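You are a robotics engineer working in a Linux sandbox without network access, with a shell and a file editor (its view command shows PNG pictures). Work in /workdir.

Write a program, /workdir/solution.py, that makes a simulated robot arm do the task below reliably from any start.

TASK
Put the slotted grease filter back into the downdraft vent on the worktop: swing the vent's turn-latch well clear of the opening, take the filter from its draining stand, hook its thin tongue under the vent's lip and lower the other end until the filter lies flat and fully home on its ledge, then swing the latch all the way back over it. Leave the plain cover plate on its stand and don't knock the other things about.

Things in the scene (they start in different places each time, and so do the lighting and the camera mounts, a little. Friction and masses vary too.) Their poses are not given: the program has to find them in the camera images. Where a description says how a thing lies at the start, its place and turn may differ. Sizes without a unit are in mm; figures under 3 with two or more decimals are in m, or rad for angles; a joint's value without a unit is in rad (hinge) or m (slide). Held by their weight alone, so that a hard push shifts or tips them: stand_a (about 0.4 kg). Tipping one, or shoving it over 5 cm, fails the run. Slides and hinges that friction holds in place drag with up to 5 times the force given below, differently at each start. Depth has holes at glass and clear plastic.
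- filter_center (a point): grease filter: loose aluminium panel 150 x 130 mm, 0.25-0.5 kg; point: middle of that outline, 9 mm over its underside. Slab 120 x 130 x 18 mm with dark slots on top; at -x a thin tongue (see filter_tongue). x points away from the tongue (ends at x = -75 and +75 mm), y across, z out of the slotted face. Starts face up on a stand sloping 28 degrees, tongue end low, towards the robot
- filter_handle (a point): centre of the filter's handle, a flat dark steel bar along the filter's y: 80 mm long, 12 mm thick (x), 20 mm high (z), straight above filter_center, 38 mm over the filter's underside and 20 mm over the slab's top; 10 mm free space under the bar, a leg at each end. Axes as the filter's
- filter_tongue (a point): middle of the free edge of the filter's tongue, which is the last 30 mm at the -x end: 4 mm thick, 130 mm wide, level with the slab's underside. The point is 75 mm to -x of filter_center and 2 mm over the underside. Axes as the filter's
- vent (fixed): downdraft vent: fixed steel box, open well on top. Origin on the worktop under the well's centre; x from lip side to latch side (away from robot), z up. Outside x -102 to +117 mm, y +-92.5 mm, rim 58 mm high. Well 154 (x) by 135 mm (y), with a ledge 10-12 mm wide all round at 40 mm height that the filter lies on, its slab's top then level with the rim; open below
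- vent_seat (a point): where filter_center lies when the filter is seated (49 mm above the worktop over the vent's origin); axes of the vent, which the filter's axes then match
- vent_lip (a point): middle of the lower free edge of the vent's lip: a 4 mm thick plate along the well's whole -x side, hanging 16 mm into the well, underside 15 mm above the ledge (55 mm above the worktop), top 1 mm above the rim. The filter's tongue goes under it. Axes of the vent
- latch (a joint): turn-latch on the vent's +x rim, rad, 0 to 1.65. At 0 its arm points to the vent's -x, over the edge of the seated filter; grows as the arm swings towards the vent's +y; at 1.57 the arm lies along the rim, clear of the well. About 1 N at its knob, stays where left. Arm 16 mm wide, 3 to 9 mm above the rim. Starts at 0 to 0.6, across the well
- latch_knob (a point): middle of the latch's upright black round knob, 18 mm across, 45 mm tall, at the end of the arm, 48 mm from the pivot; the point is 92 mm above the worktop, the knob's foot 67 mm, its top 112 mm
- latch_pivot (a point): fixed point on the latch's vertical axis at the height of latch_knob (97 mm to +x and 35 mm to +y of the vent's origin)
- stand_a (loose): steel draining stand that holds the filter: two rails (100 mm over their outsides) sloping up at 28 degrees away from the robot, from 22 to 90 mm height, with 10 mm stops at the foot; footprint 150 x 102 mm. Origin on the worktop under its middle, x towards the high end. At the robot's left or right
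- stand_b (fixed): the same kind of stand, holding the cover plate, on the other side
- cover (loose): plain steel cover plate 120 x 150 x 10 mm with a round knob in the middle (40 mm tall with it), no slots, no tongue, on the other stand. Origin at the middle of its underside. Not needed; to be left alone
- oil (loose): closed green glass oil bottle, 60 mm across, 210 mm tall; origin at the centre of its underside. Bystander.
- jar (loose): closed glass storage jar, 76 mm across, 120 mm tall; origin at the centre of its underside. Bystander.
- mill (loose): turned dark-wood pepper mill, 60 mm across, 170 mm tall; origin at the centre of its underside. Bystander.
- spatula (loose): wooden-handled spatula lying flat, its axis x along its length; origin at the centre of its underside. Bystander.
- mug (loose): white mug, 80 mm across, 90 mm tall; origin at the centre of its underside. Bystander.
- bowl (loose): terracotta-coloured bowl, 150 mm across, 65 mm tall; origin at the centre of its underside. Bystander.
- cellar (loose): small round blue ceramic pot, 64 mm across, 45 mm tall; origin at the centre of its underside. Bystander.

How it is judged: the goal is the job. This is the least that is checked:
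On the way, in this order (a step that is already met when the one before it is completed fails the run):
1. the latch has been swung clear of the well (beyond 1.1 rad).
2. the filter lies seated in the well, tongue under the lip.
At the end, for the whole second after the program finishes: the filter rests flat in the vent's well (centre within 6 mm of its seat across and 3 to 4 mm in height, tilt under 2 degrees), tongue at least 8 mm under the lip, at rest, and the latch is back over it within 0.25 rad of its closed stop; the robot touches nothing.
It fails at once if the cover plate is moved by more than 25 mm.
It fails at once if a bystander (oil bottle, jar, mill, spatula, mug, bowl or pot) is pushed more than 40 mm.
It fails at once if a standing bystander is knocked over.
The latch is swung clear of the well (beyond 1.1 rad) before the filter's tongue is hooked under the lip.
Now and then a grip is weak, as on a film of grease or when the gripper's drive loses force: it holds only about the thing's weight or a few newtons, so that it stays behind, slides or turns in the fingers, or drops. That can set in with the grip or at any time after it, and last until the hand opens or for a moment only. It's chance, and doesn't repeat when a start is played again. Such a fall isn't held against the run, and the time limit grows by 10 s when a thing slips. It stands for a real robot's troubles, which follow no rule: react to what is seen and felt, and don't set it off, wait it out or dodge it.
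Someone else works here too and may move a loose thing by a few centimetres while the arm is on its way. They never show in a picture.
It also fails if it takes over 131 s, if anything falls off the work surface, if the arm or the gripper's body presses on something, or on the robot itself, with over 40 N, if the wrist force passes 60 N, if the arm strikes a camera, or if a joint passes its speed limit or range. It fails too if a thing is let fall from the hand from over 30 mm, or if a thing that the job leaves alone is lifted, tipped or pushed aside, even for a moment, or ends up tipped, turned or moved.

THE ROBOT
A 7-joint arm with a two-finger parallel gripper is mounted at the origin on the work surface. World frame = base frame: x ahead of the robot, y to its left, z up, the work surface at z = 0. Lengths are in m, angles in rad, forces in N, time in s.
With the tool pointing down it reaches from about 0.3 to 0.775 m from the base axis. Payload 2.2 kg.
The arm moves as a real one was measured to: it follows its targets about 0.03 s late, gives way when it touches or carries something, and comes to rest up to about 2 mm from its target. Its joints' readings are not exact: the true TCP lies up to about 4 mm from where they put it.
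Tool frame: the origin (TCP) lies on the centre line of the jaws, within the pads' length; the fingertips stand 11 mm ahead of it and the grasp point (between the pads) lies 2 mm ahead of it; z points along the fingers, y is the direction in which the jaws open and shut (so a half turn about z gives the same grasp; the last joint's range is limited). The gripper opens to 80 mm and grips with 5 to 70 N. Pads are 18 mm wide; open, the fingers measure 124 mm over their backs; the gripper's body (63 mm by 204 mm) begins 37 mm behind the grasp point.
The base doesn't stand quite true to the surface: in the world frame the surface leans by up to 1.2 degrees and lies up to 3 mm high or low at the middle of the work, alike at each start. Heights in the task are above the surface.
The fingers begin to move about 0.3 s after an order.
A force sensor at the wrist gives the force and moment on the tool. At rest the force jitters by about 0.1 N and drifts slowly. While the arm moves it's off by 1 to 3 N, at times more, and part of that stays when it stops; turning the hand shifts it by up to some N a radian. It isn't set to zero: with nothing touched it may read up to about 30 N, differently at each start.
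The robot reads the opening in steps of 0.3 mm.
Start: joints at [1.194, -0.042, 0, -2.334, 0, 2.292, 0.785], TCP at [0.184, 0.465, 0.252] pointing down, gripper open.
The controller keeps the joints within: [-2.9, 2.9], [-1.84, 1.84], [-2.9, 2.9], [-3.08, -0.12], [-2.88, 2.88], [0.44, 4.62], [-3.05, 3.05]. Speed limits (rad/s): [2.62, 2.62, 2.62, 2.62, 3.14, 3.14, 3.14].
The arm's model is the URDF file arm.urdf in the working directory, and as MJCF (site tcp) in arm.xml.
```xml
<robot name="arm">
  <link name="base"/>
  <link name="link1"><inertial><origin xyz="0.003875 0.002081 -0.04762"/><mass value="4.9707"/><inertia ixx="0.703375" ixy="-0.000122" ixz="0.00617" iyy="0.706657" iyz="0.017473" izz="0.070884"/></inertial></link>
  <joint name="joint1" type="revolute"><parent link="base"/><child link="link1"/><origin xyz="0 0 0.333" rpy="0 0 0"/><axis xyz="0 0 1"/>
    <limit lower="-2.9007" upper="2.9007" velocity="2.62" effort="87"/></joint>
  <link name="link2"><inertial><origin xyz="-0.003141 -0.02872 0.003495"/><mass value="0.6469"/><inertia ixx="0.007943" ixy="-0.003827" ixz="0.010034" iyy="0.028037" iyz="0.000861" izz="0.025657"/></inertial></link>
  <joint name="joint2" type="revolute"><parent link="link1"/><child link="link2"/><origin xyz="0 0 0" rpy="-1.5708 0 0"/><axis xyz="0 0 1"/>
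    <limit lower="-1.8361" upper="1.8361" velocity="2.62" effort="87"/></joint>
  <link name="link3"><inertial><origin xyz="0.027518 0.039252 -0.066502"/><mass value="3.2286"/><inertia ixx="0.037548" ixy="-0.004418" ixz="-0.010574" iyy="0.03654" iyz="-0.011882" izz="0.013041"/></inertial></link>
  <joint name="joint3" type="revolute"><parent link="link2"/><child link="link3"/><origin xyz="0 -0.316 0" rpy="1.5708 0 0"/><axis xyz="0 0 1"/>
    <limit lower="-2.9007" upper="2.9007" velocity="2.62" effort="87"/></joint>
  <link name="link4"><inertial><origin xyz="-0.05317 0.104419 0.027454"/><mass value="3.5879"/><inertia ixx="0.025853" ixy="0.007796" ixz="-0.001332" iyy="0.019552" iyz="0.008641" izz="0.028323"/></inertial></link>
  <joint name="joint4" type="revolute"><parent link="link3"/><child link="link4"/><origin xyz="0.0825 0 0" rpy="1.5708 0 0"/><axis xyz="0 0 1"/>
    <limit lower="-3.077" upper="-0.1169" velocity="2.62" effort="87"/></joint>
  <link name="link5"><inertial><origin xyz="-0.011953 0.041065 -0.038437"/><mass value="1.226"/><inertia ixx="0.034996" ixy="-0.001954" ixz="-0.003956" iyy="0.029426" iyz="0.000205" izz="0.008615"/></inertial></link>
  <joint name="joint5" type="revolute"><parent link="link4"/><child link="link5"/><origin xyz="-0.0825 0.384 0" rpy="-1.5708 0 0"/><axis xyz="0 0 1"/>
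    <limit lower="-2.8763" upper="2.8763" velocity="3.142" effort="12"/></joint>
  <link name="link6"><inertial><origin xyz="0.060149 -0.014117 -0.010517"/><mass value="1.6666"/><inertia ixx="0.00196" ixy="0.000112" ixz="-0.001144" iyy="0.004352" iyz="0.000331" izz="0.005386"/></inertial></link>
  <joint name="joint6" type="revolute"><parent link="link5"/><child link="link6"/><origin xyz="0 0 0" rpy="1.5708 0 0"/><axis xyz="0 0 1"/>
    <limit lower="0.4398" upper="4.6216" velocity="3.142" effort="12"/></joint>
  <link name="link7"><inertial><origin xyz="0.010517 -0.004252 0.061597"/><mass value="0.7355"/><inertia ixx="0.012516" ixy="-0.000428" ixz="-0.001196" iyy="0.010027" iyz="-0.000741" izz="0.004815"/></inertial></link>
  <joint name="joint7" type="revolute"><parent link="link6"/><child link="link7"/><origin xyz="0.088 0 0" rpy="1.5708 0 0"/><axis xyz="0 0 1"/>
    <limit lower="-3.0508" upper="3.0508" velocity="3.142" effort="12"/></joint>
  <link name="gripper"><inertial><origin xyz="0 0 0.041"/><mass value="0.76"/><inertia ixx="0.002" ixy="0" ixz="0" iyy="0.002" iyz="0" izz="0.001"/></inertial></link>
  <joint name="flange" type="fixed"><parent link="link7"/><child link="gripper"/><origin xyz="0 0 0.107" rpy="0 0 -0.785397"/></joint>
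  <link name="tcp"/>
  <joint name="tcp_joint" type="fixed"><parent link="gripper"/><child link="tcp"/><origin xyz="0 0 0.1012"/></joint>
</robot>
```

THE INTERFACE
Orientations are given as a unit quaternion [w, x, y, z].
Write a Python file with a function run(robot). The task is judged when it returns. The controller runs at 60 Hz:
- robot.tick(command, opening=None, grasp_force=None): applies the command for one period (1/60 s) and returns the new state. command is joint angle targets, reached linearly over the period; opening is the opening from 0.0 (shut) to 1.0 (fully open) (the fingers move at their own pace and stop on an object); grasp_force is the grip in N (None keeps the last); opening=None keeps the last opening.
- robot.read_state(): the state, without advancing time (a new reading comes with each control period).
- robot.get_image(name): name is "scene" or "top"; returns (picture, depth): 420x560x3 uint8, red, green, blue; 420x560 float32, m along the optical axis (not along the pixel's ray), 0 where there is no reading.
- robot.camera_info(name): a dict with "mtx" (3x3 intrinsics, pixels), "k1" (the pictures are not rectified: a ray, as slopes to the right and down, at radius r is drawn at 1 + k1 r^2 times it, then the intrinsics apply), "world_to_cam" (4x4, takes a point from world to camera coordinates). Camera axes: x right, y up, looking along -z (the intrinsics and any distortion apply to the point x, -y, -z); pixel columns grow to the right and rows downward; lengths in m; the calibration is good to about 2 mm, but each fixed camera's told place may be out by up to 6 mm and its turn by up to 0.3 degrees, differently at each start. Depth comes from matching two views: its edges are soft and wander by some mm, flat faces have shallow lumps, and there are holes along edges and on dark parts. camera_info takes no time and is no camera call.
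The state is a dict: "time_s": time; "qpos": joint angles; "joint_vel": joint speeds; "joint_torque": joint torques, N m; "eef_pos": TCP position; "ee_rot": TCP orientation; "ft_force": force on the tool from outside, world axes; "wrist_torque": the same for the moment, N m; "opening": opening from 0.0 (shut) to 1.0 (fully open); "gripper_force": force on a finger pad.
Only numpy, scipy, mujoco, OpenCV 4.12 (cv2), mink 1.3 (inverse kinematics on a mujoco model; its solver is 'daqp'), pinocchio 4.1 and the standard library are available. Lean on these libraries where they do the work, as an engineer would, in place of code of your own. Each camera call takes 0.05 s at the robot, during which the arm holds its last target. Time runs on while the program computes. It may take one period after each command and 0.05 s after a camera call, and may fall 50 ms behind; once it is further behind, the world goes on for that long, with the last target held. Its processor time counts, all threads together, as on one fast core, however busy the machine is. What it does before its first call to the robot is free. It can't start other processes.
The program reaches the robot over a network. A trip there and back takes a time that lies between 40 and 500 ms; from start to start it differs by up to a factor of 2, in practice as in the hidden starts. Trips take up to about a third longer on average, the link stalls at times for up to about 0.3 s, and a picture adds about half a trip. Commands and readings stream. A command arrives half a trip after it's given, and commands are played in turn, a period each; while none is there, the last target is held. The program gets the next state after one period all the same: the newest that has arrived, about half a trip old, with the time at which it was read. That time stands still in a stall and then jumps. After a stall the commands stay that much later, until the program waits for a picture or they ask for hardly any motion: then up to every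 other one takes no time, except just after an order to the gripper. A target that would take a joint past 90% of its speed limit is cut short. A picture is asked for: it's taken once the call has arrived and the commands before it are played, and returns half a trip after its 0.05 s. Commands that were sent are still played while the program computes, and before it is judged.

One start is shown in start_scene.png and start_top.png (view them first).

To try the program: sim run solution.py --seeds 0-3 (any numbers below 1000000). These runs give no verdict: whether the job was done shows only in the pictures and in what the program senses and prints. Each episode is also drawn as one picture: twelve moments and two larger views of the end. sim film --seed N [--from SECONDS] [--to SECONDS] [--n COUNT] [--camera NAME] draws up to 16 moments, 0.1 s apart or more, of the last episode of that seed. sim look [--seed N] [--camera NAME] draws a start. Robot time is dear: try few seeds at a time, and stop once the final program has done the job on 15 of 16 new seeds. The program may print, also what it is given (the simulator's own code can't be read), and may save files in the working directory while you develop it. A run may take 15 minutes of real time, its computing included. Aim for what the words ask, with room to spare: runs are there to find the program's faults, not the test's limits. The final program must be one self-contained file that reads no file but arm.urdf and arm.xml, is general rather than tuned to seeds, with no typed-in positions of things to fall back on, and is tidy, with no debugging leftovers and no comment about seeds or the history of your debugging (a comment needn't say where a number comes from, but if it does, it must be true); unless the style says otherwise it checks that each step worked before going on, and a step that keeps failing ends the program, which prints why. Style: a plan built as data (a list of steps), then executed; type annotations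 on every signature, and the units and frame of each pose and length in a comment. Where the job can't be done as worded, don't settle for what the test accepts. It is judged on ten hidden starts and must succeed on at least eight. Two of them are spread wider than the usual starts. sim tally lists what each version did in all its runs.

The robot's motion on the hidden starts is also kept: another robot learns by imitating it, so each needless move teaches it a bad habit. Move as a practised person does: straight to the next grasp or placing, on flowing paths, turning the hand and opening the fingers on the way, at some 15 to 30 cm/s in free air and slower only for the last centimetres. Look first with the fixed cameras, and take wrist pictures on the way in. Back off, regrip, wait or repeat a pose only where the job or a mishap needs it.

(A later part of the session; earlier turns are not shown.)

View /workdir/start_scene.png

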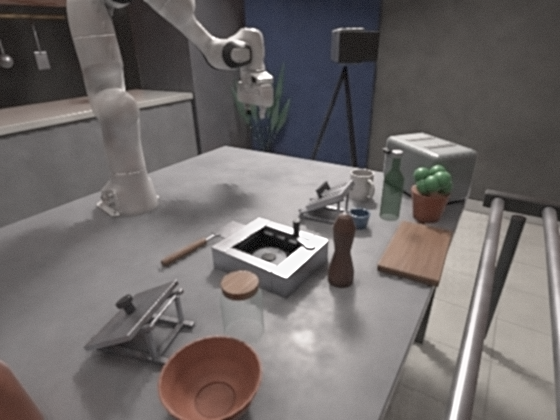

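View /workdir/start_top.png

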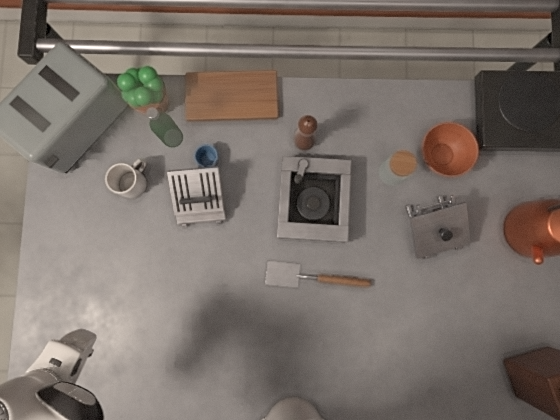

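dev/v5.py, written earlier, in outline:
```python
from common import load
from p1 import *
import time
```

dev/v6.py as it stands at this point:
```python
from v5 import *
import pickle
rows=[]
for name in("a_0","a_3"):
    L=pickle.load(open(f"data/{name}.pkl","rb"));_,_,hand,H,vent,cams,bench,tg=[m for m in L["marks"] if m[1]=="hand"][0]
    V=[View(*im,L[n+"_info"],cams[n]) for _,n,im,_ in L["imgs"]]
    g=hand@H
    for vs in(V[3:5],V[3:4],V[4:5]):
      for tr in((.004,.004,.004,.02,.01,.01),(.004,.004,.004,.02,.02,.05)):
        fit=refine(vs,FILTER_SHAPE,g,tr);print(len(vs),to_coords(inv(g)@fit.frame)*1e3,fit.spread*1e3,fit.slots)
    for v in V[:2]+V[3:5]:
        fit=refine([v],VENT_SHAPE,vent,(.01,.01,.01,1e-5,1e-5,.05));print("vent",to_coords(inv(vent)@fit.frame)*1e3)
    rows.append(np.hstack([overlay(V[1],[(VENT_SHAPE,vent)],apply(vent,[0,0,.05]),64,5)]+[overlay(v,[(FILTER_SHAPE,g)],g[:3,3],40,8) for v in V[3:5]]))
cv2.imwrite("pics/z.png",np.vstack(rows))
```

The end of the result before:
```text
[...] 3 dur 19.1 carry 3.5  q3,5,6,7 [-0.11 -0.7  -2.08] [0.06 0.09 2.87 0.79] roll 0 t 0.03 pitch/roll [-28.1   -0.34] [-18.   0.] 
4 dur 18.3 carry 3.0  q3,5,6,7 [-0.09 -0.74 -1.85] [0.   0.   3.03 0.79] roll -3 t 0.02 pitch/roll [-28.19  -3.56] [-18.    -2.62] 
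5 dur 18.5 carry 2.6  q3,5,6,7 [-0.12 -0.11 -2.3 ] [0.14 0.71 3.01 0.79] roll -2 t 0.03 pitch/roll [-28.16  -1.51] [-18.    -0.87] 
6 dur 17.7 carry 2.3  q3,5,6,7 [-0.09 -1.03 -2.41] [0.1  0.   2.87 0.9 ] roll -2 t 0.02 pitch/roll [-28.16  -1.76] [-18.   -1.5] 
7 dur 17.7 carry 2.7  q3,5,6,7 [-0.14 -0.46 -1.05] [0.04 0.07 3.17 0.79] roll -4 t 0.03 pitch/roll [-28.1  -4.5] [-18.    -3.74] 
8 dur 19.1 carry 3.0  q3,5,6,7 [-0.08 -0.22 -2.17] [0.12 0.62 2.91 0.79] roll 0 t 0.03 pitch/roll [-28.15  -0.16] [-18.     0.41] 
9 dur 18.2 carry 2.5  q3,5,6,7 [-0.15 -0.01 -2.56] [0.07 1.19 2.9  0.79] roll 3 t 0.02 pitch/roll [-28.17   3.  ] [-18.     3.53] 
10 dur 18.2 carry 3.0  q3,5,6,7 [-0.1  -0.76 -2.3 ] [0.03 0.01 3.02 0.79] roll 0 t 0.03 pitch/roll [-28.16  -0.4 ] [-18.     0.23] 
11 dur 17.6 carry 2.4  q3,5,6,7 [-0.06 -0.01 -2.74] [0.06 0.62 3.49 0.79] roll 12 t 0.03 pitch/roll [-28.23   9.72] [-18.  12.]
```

```bash
cd /workdir; cat > dev/go.sh <<'E'
#!/bin/bash
# usage: go.sh tag seeds...   (logging build, seeds in parallel)
cd /workdir; tag=$1; shift
for s in "$@"; do
 cat dev/p1.py dev/p2.py dev/p3.py dev/wrap.py $EXTRA > dev/try.py
 sim run dev/try.py --seeds $s | grep -v -e '^1 run' -e 'printed:' | sed 's/peaks (.*)://'; mv data/new_*.pkl data/${tag}_$s.pkl; done
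E
dev/go.sh b 1 2 4 5
```

```text
seed 1: ran (27.17 s, 0.68 s of it while the program computed)
   {'wrist_N': 6.26, 'joint_speed': 0.55}
      held [-4.1 -2.9  2.8  1.2  0.1  0. ] 5 27.9
      down True flush True 0.0375 [-4.6 -0.7  3.3]
      final latch 0.02 flush True
    Done: the filter is seated and the latch is at 0.02 rad.
seed 1 drawn, picture: /workdir/pics/film_15_1.png
seed 2: ran (25.61 s, 0.77 s of it while the program computed)
   {'wrist_N': 5.78, 'joint_speed': 0.56}
      held [-2.3  4.  -0.1  0.1  6.3 23.8] 15 46.6
      down True flush True 0.0375 [-0.6  0.1  1.5]
      final latch 0.04 flush True
    Done: the filter is seated and the latch is at 0.04 rad.
seed 2 drawn, picture: /workdir/pics/film_16_2.png
seed 4: ran (26.72 s, 0.76 s of it while the program computed)
   {'wrist_N': 12.54, 'joint_speed': 0.55}
      held [-4.9  4.1 -0.9 -4.8  3.8  1.2] 6 31.9
      down True flush True 0.0375 [-0.5 -0.2  2.1]
      final latch 0.11 flush True
    Done: the filter is seated and the latch is at 0.11 rad.
seed 4 drawn, picture: /workdir/pics/film_17_4.png
seed 5: ran (26.92 s, 0.73 s of it while the program computed)
   {'wrist_N': 8.96, 'joint_speed': 0.55}
      held [-2.1 -2.6  0.  -5.7  8.9 -4.4] 12 40.1
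      down True flush True 0.0375 [-1.2 -0.1  3.2]
      final latch 0.04 flush True
    Done: the filter is seated and the latch is at 0.04 rad.
seed 5 drawn, picture: /workdir/pics/film_18_5.png
```

View /workdir/pics/film_17_4.png

```bash
cd /workdir; python dev/tl.py b_4; cat > dev/v6.py <<'E'
from v5 import *
import pickle,sys
rows=[]
for name in sys.argv[1:]:
    L=pickle.load(open(f"data/{name}.pkl","rb"));k,_,hand,H,vent,cams,bench,tg,fr=[m for m in L["marks"] if m[1]=="held"][0]
    V=[View(*im,L[n+"_info"],cams[n]) for t,n,im,_ in L["imgs"] if t>=k]
    rows.append(np.hstack([overlay(v,[(FILTER_SHAPE,fr)],fr[:3,3],48,5) for v in V[:2]]+[overlay(v,[(VENT_SHAPE,vent)],apply(vent,[0,0,.06]),60,4) for v in (V[2],V[-1])]))
cv2.imwrite("pics/z.png",np.vstack(rows))
E
python dev/v6.py b_1 b_2 b_4 b_5
```

View /workdir/pics/tl.png

View /workdir/pics/z.png

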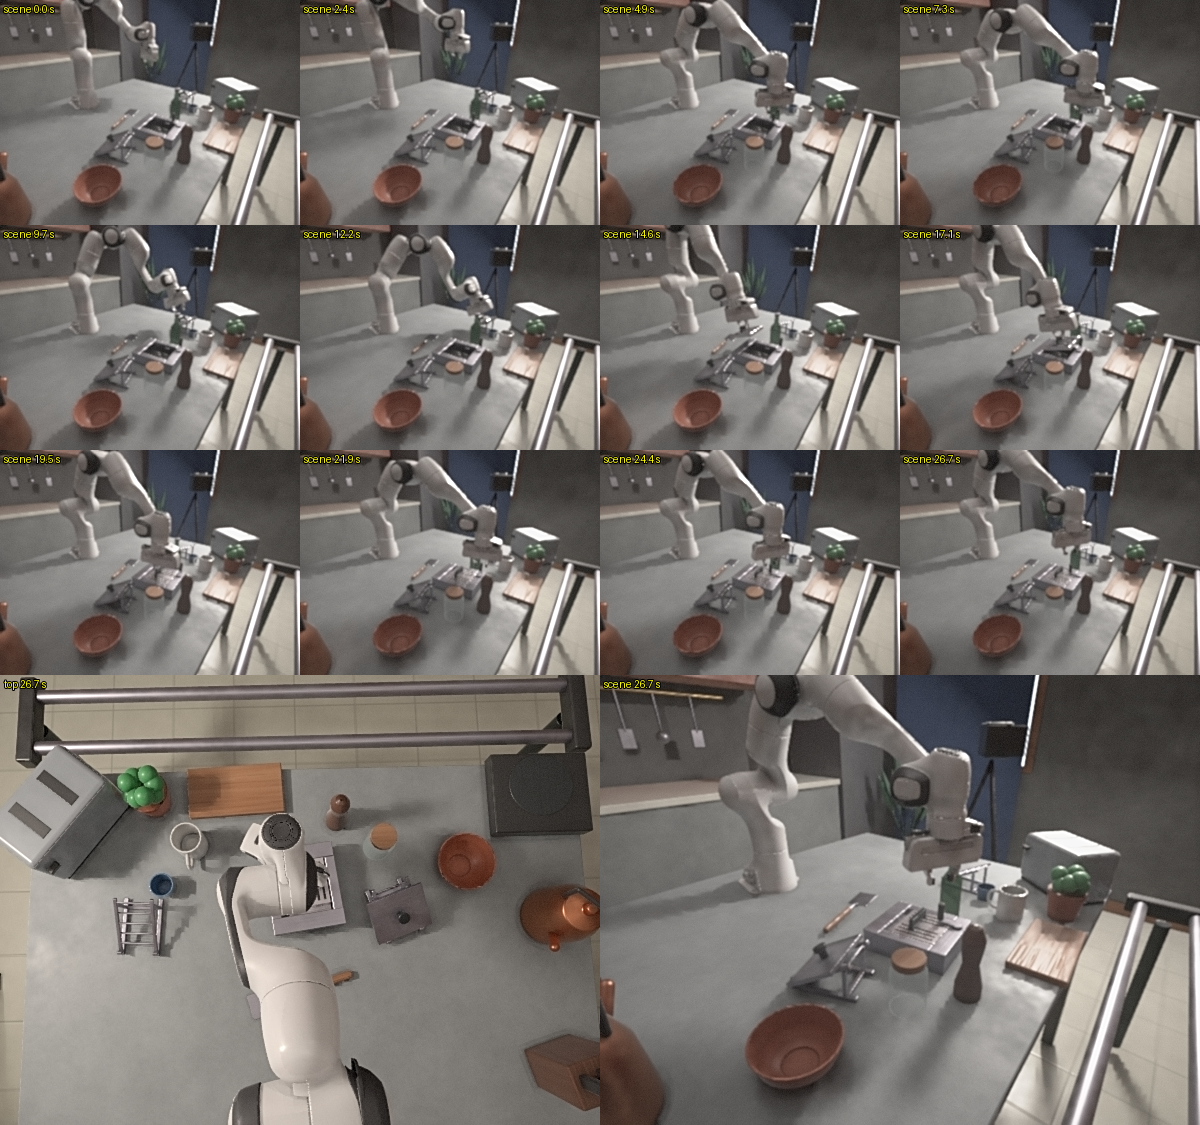

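```text
20.6
```

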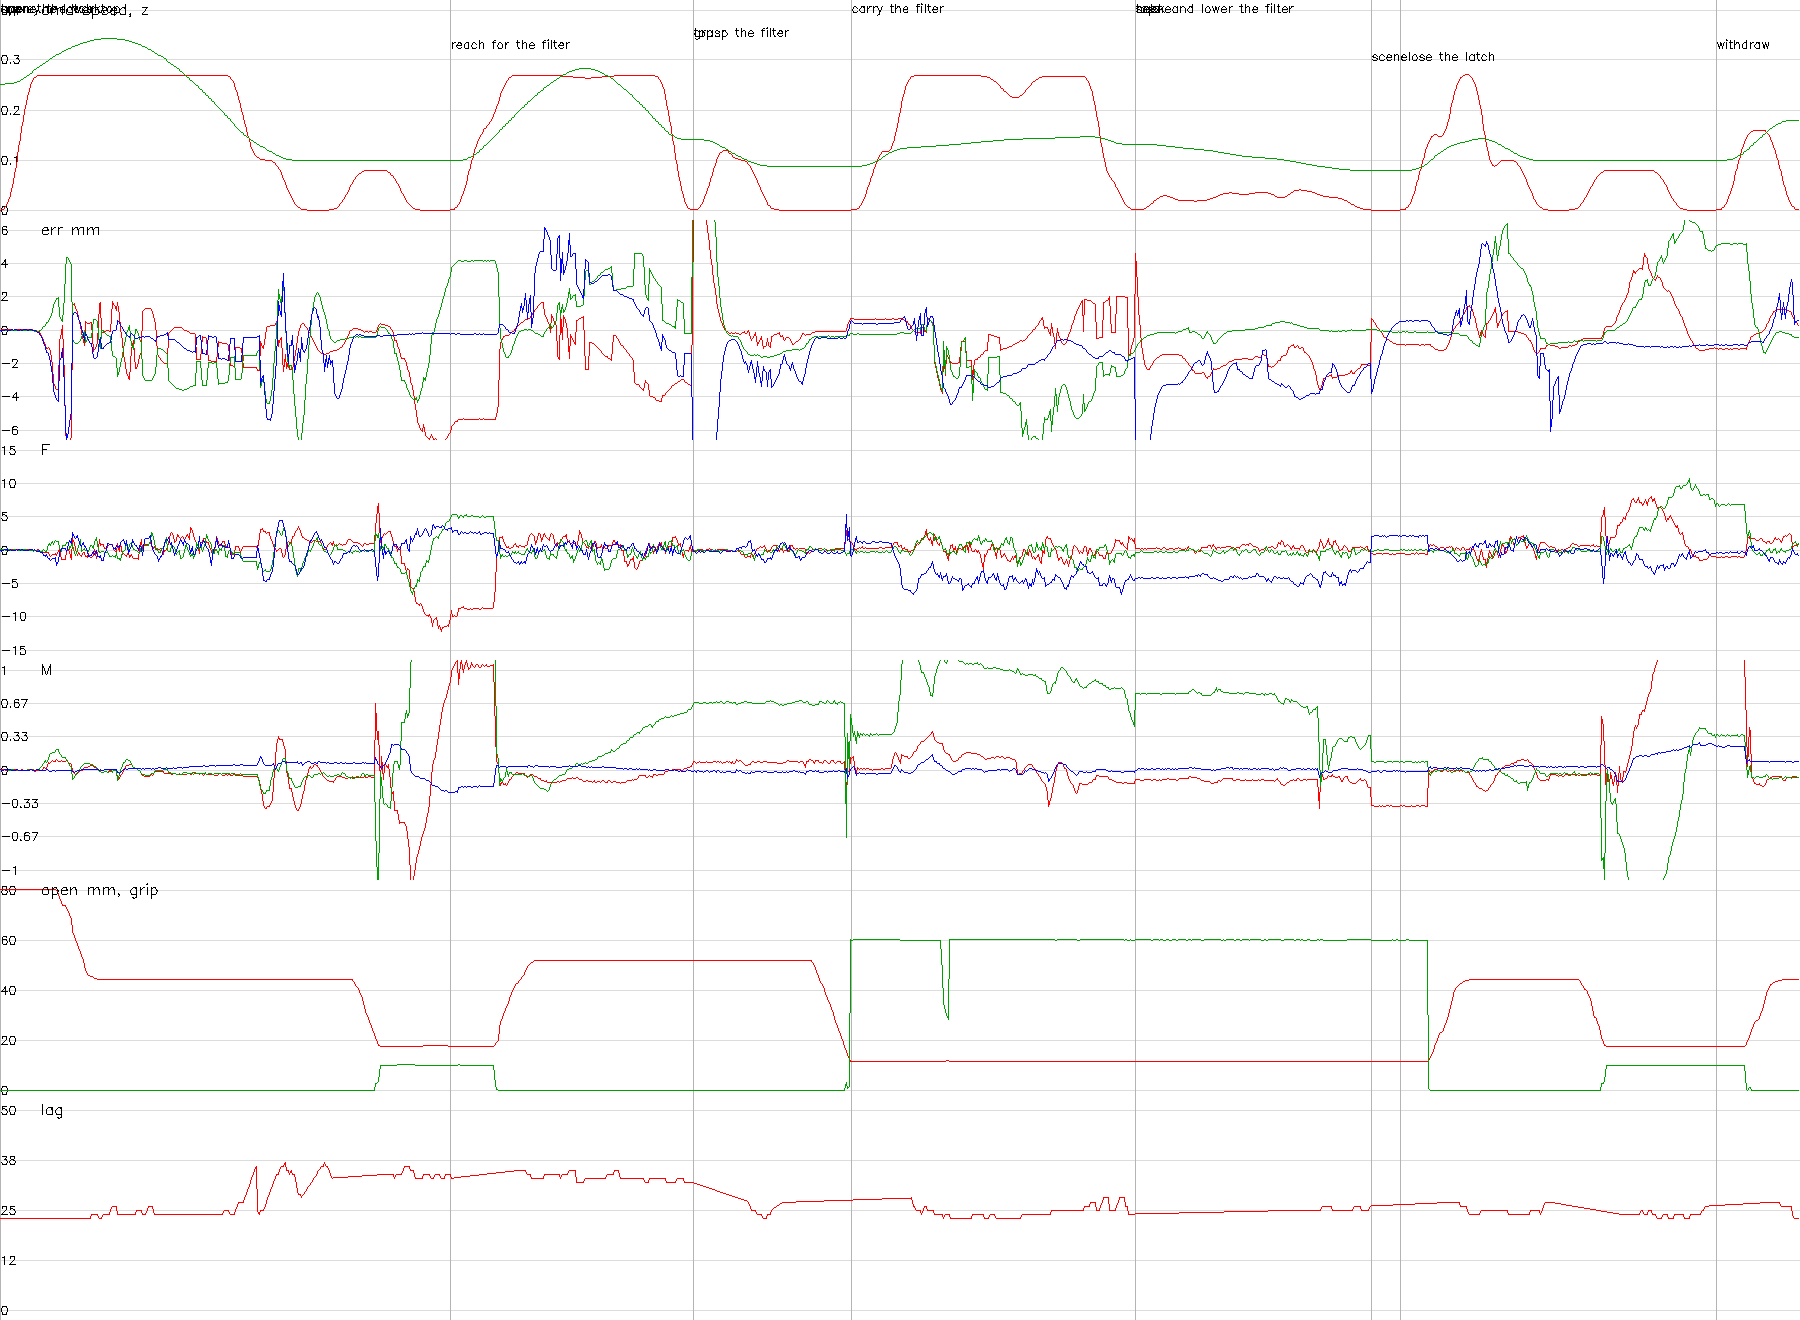

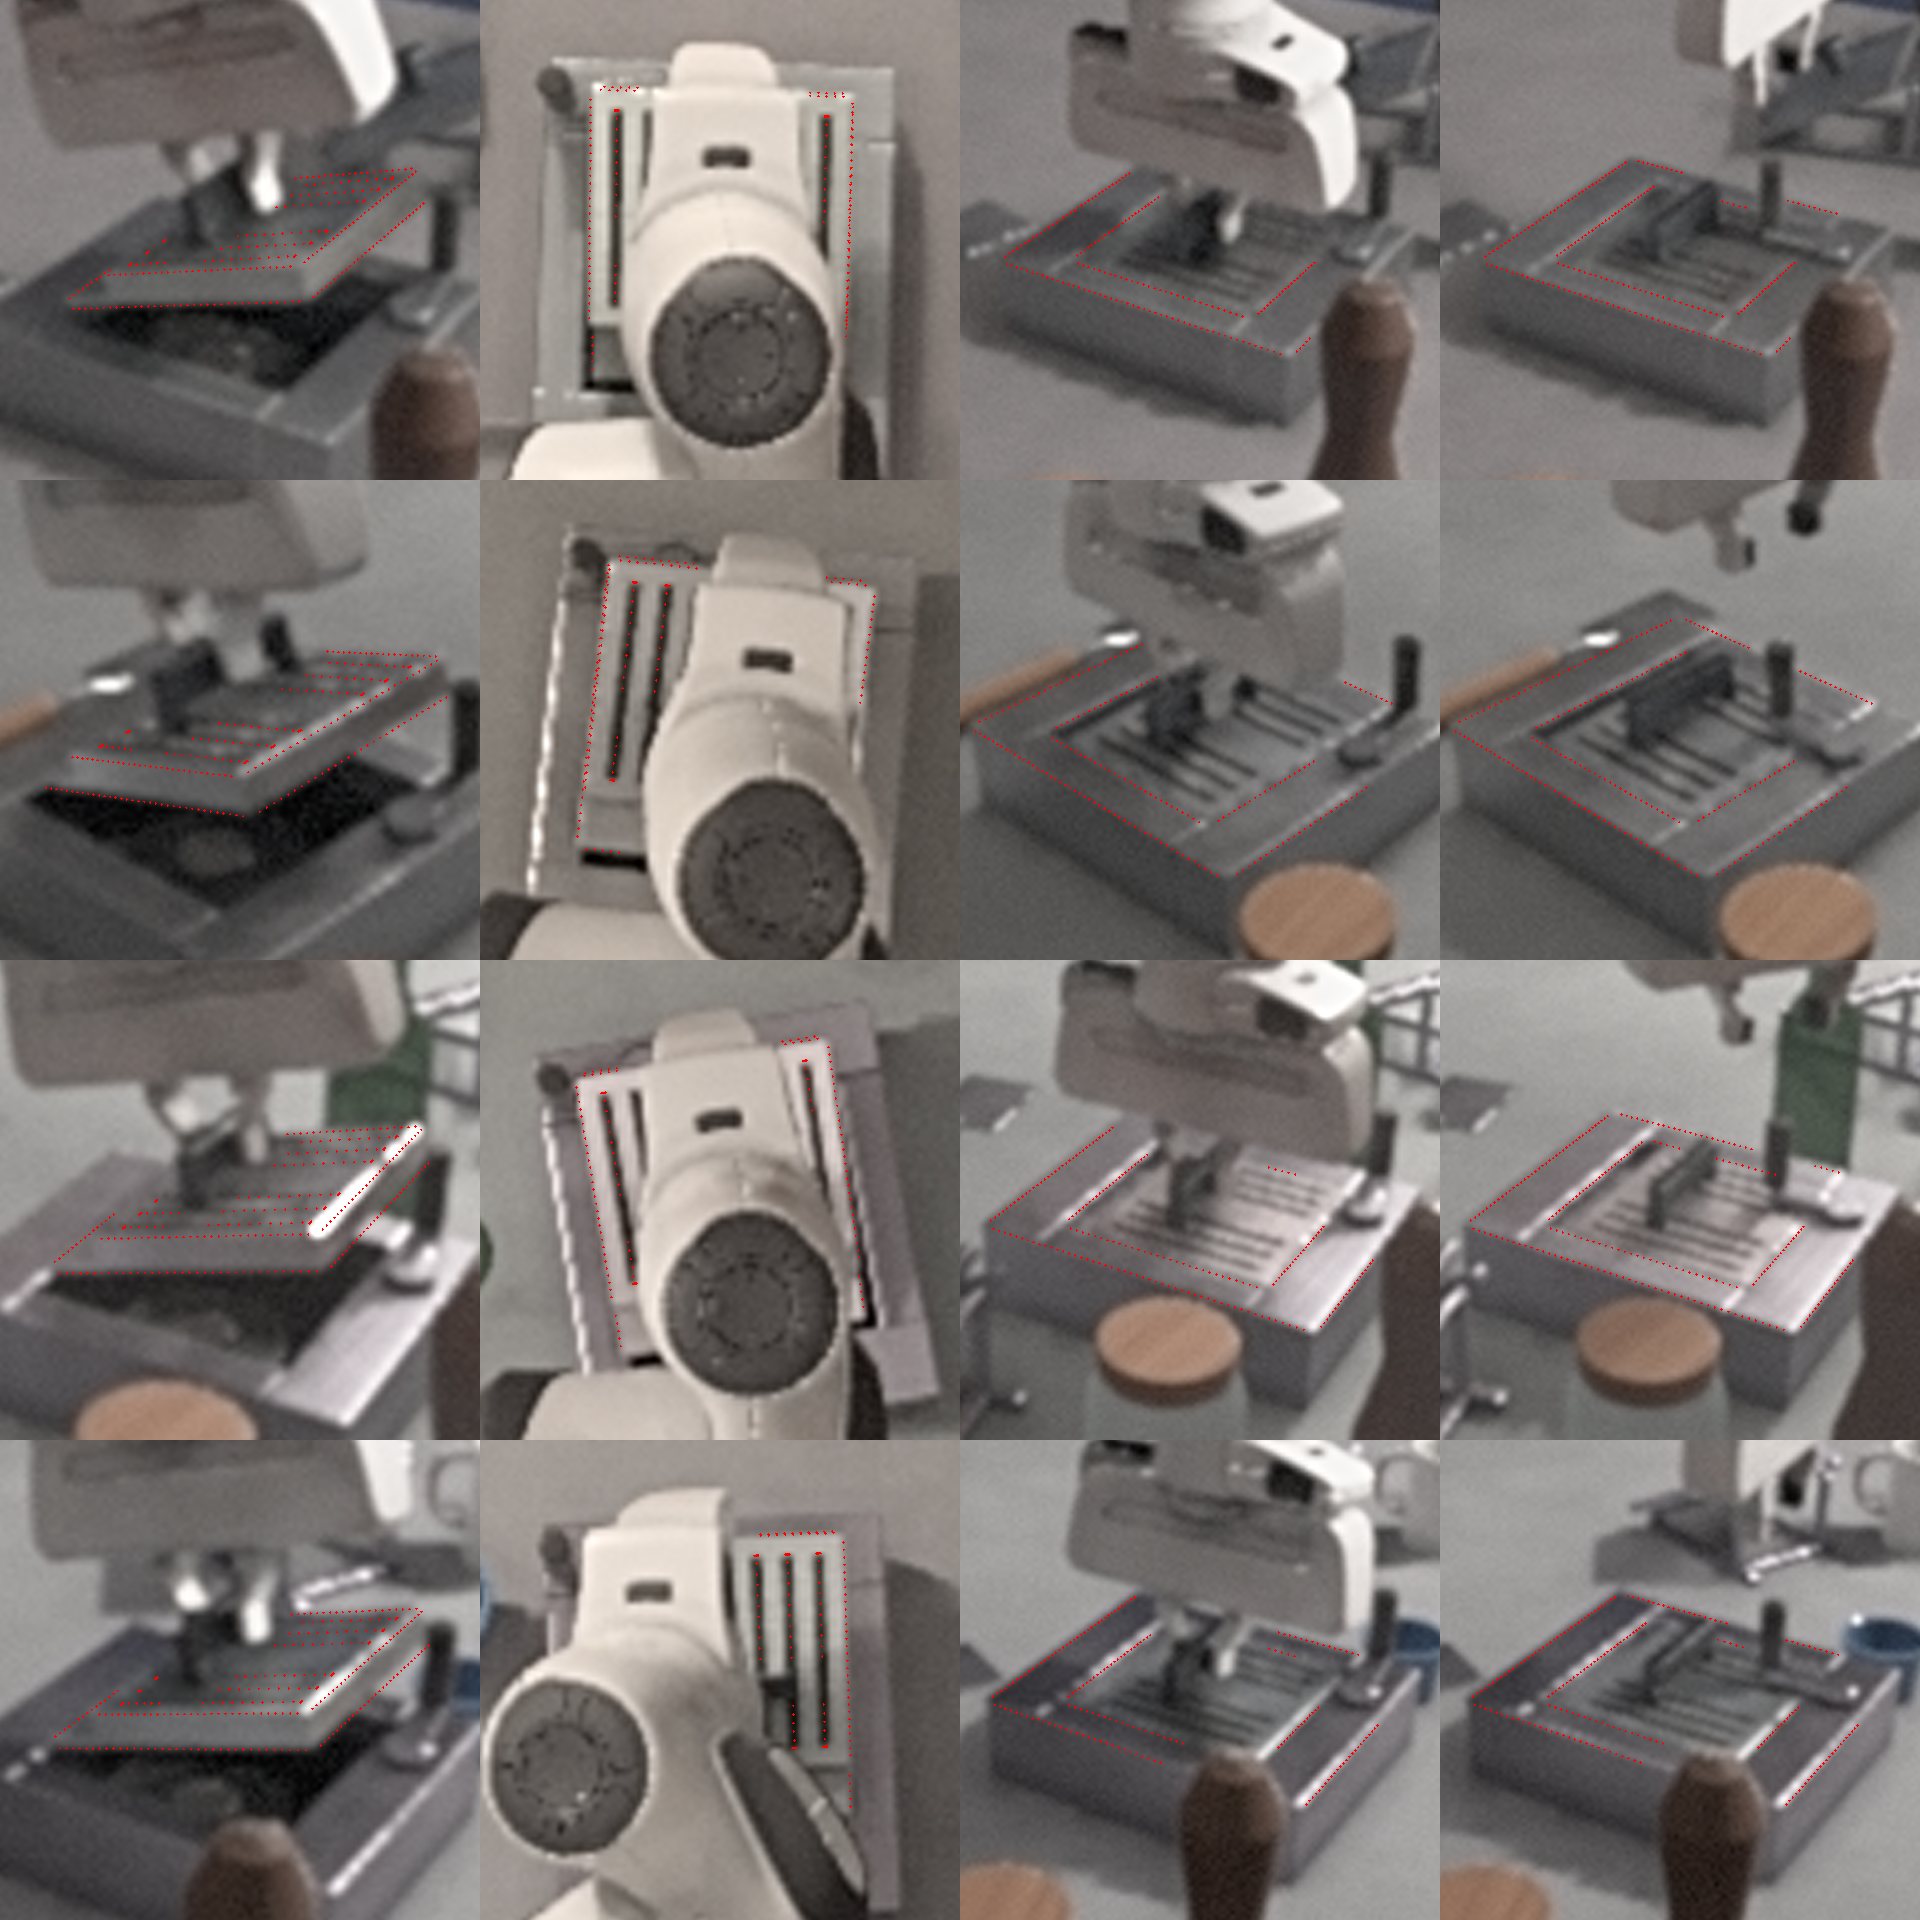

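```bash
cd /workdir; cat > dev/st.py <<'E'
from v5 import *
import pickle,sys
rng=np.random.default_rng(0)
for name in sys.argv[1:]:
    L=pickle.load(open(f"data/{name}.pkl","rb"));k,_,hand,H,vent,cams,bench,tg,fr=[m for m in L["marks"] if m[1]=="held"][0]
    A=[View(*im,L[n+"_info"],cams[n]) for t,n,im,_ in L["imgs"]]
    V=[v for v,i in zip(A,L["imgs"]) if i[0]==k][:2]
    F=find_filter(A[0]).frame;t=time.process_time();f=track_filter(A[2],F);t=time.process_time()-t
    print(name,"track",to_coords(inv(F)@f.frame)*1e3,f.slots,round(f.support),"t %.2f"%t,"latch",find_latch([A[2]],vent),find_latch(V,vent),"flush",[lies_flush(v,vent) for v in (A[1],V[0],A[-2],A[-1])]);F=f.frame
    e=[]
    for j in range(25):
        c=to_coords(F);a=rng.uniform(0,6.3);c[:2]+=rng.uniform(.01,.055)*np.array([np.cos(a),np.sin(a)]);c[3]+=rng.uniform(-.3,.3)
        f=track_filter(A[2],from_coords(c));e.append(-1 if f is None else norm((f.frame-F)[:3,3])*1e3)
    print("  moved",np.array(e))
    def err(f): return apply(inv(vent)@f.frame,TONGUE_TIP)*1e3-apply(inv(vent)@fr,TONGUE_TIP)*1e3
    e=[]
    for j in range(20):
        f=find_held_filter(V,pose(rng.uniform(-.005,.005,3))@fr@inv(H),H);e.append(err(f))
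    print("  calib err max",abs(np.array(e)).max(0), "sd",np.std(e,0))
    e=[]
    for j in range(20):
        S=pose((0,rng.uniform(-.006,.006),-rng.uniform(0,.012)),(rng.uniform(-.35,.35)*(j%2),0,0));t=time.process_time()
        f=find_held_filter(V,pose(rng.uniform(-.003,.003,3))@fr@inv(S@H),H);e.append([*err(f)[1:],np.degrees(to_coords(inv(fr)@f.frame)[5])]);t=time.process_time()-t
    print("  slip y/z/roll t %.2f"%t);print(np.array(e).T)
E
export OMP_NUM_THREADS=1; python dev/st.py b_1 b_2 b_4 b_5
```

```text
b_1 track [-0.3  0.2  0.1 -3.   1.4 -0.8] 9 25 t 0.06 latch 1.5014536554895963 1.3956850917668107 flush [None, False, True, True]
  moved [0. 0. 0. 0. 0. 0. 0. 0. 0. 0. 0. 0. 0. 0. 0. 0. 0. 0. 0. 0. 0. 0. 0. 0. 0.]
  calib err max [0.3 0.2 0.7] sd [0.1 0.  0.3]
  slip y/z/roll t 0.12
[[-0.2 -0.  -0.2 -0.1 -0.1 -0.  -0.2 -0.  -0.2 -0.4 -0.1 -0.1 -0.1 -0.  -0.4 -0.1 -0.1 -0.  -0.2 -0.1]
 [ 1.4  0.5  0.5  0.7  0.4  0.7  0.6  0.6  1.3  0.6  0.1  0.6  0.5  0.5  1.2  0.6  0.6  0.7  0.9  0.8]
 [ 0.   0.3  0.   0.3  0.1  0.5  0.   0.3  0.  -0.9  0.  -0.   0.   0.4 -1.1  0.3  0.   0.4  0.   0.4]]
b_2 track [ 0.2 -0.2  0.5  1.1  1.5 -0.9] 8 34 t 0.06 latch 1.4576453996833103 1.107084282812779 flush [False, False, True, True]
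  moved [0. 0. 0. 0. 0. 0. 0. 0. 0. 0. 0. 0. 0. 0. 0. 0. 0. 0. 0. 0. 0. 0. 0. 0. 0.]
  calib err max [0.3 0.1 0.1] sd [0.1 0.  0.1]
  slip y/z/roll t 0.13
[[-0.  -0.   0.   0.   0.  -0.   0.  -0.   0.   0.1  0.   0.   0.   0.  -0.   0.1 -0.   0.   0.  -0. ]
 [ 0.1  0.1  0.1  0.1  0.1  0.   0.1  0.1  0.1  0.3  0.1  0.1  0.   0.1  0.1  0.1  0.1  0.1  0.1  0.1]
 [-0.  -0.  -0.   0.  -0.  -0.   0.  -0.   0.   0.3  0.   0.  -0.   0.  -0.   0.  -0.  -0.   0.  -0. ]]
b_4 track [-0.3  0.1 -0.4  1.5 -0.1 -1.7] 9 39 t 0.06 latch 1.4595743136959858 1.289347810827401 flush [False, False, True, True]
  moved [0. 0. 0. 0. 0. 0. 0. 0. 0. 0. 0. 0. 0. 0. 0. 0. 0. 0. 0. 0. 0. 0. 0. 0. 0.]
  calib err max [0.6 0.5 0.2] sd [0.1 0.  0.1]
  slip y/z/roll t 0.13
[[0.6 0.6 0.4 0.6 0.4 0.6 0.6 0.6 0.6 0.6 0.6 0.6 0.6 0.6 0.6 0.6 0.6 0.6 0.4 0.6]
 [1.3 1.4 0.2 1.4 0.5 1.1 1.4 1.3 1.4 1.4 1.6 1.5 1.4 1.3 1.4 1.5 1.3 1.5 0.2 1.4]
 [0.6 0.6 0.1 0.6 0.2 0.4 0.7 0.5 0.5 0.5 0.7 0.6 0.6 0.5 0.5 0.8 0.5 0.6 0.1 0.6]]
b_5 track [-0.1  0.2  0.6 -2.8  1.6  1.9] 7 27 t 0.06 latch 1.5219663433677164 1.3769454991590346 flush [False, False, True, True]
  moved [0. 0. 0. 0. 0. 0. 0. 0. 0. 0. 0. 0. 0. 0. 0. 0. 0. 0. 0. 0. 0. 0. 0. 0. 0.]
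  calib err max [0.5 0.2 0.8] sd [0.1 0.  0.1]
  slip y/z/roll t 0.12
[[-0.  -0.   0.1 -0.   0.2 -0.   0.2 -0.   0.1 -0.   0.1 -0.  -0.  -0.   0.3 -0.   0.1 -0.   0.2  0. ]
 [ 1.7  1.7  0.7  1.7  0.8  1.7  0.8  1.7  0.6  1.7  0.8  1.8  1.8  1.8  3.1  1.7  0.7  1.6  0.6  1.8]
 [-0.2 -0.2 -0.1 -0.2 -0.1 -0.2 -0.1 -0.1 -0.1 -0.2 -0.2 -0.2 -0.2 -0.2  2.3 -0.2 -0.2 -0.2 -0.1 -0.1]]
```

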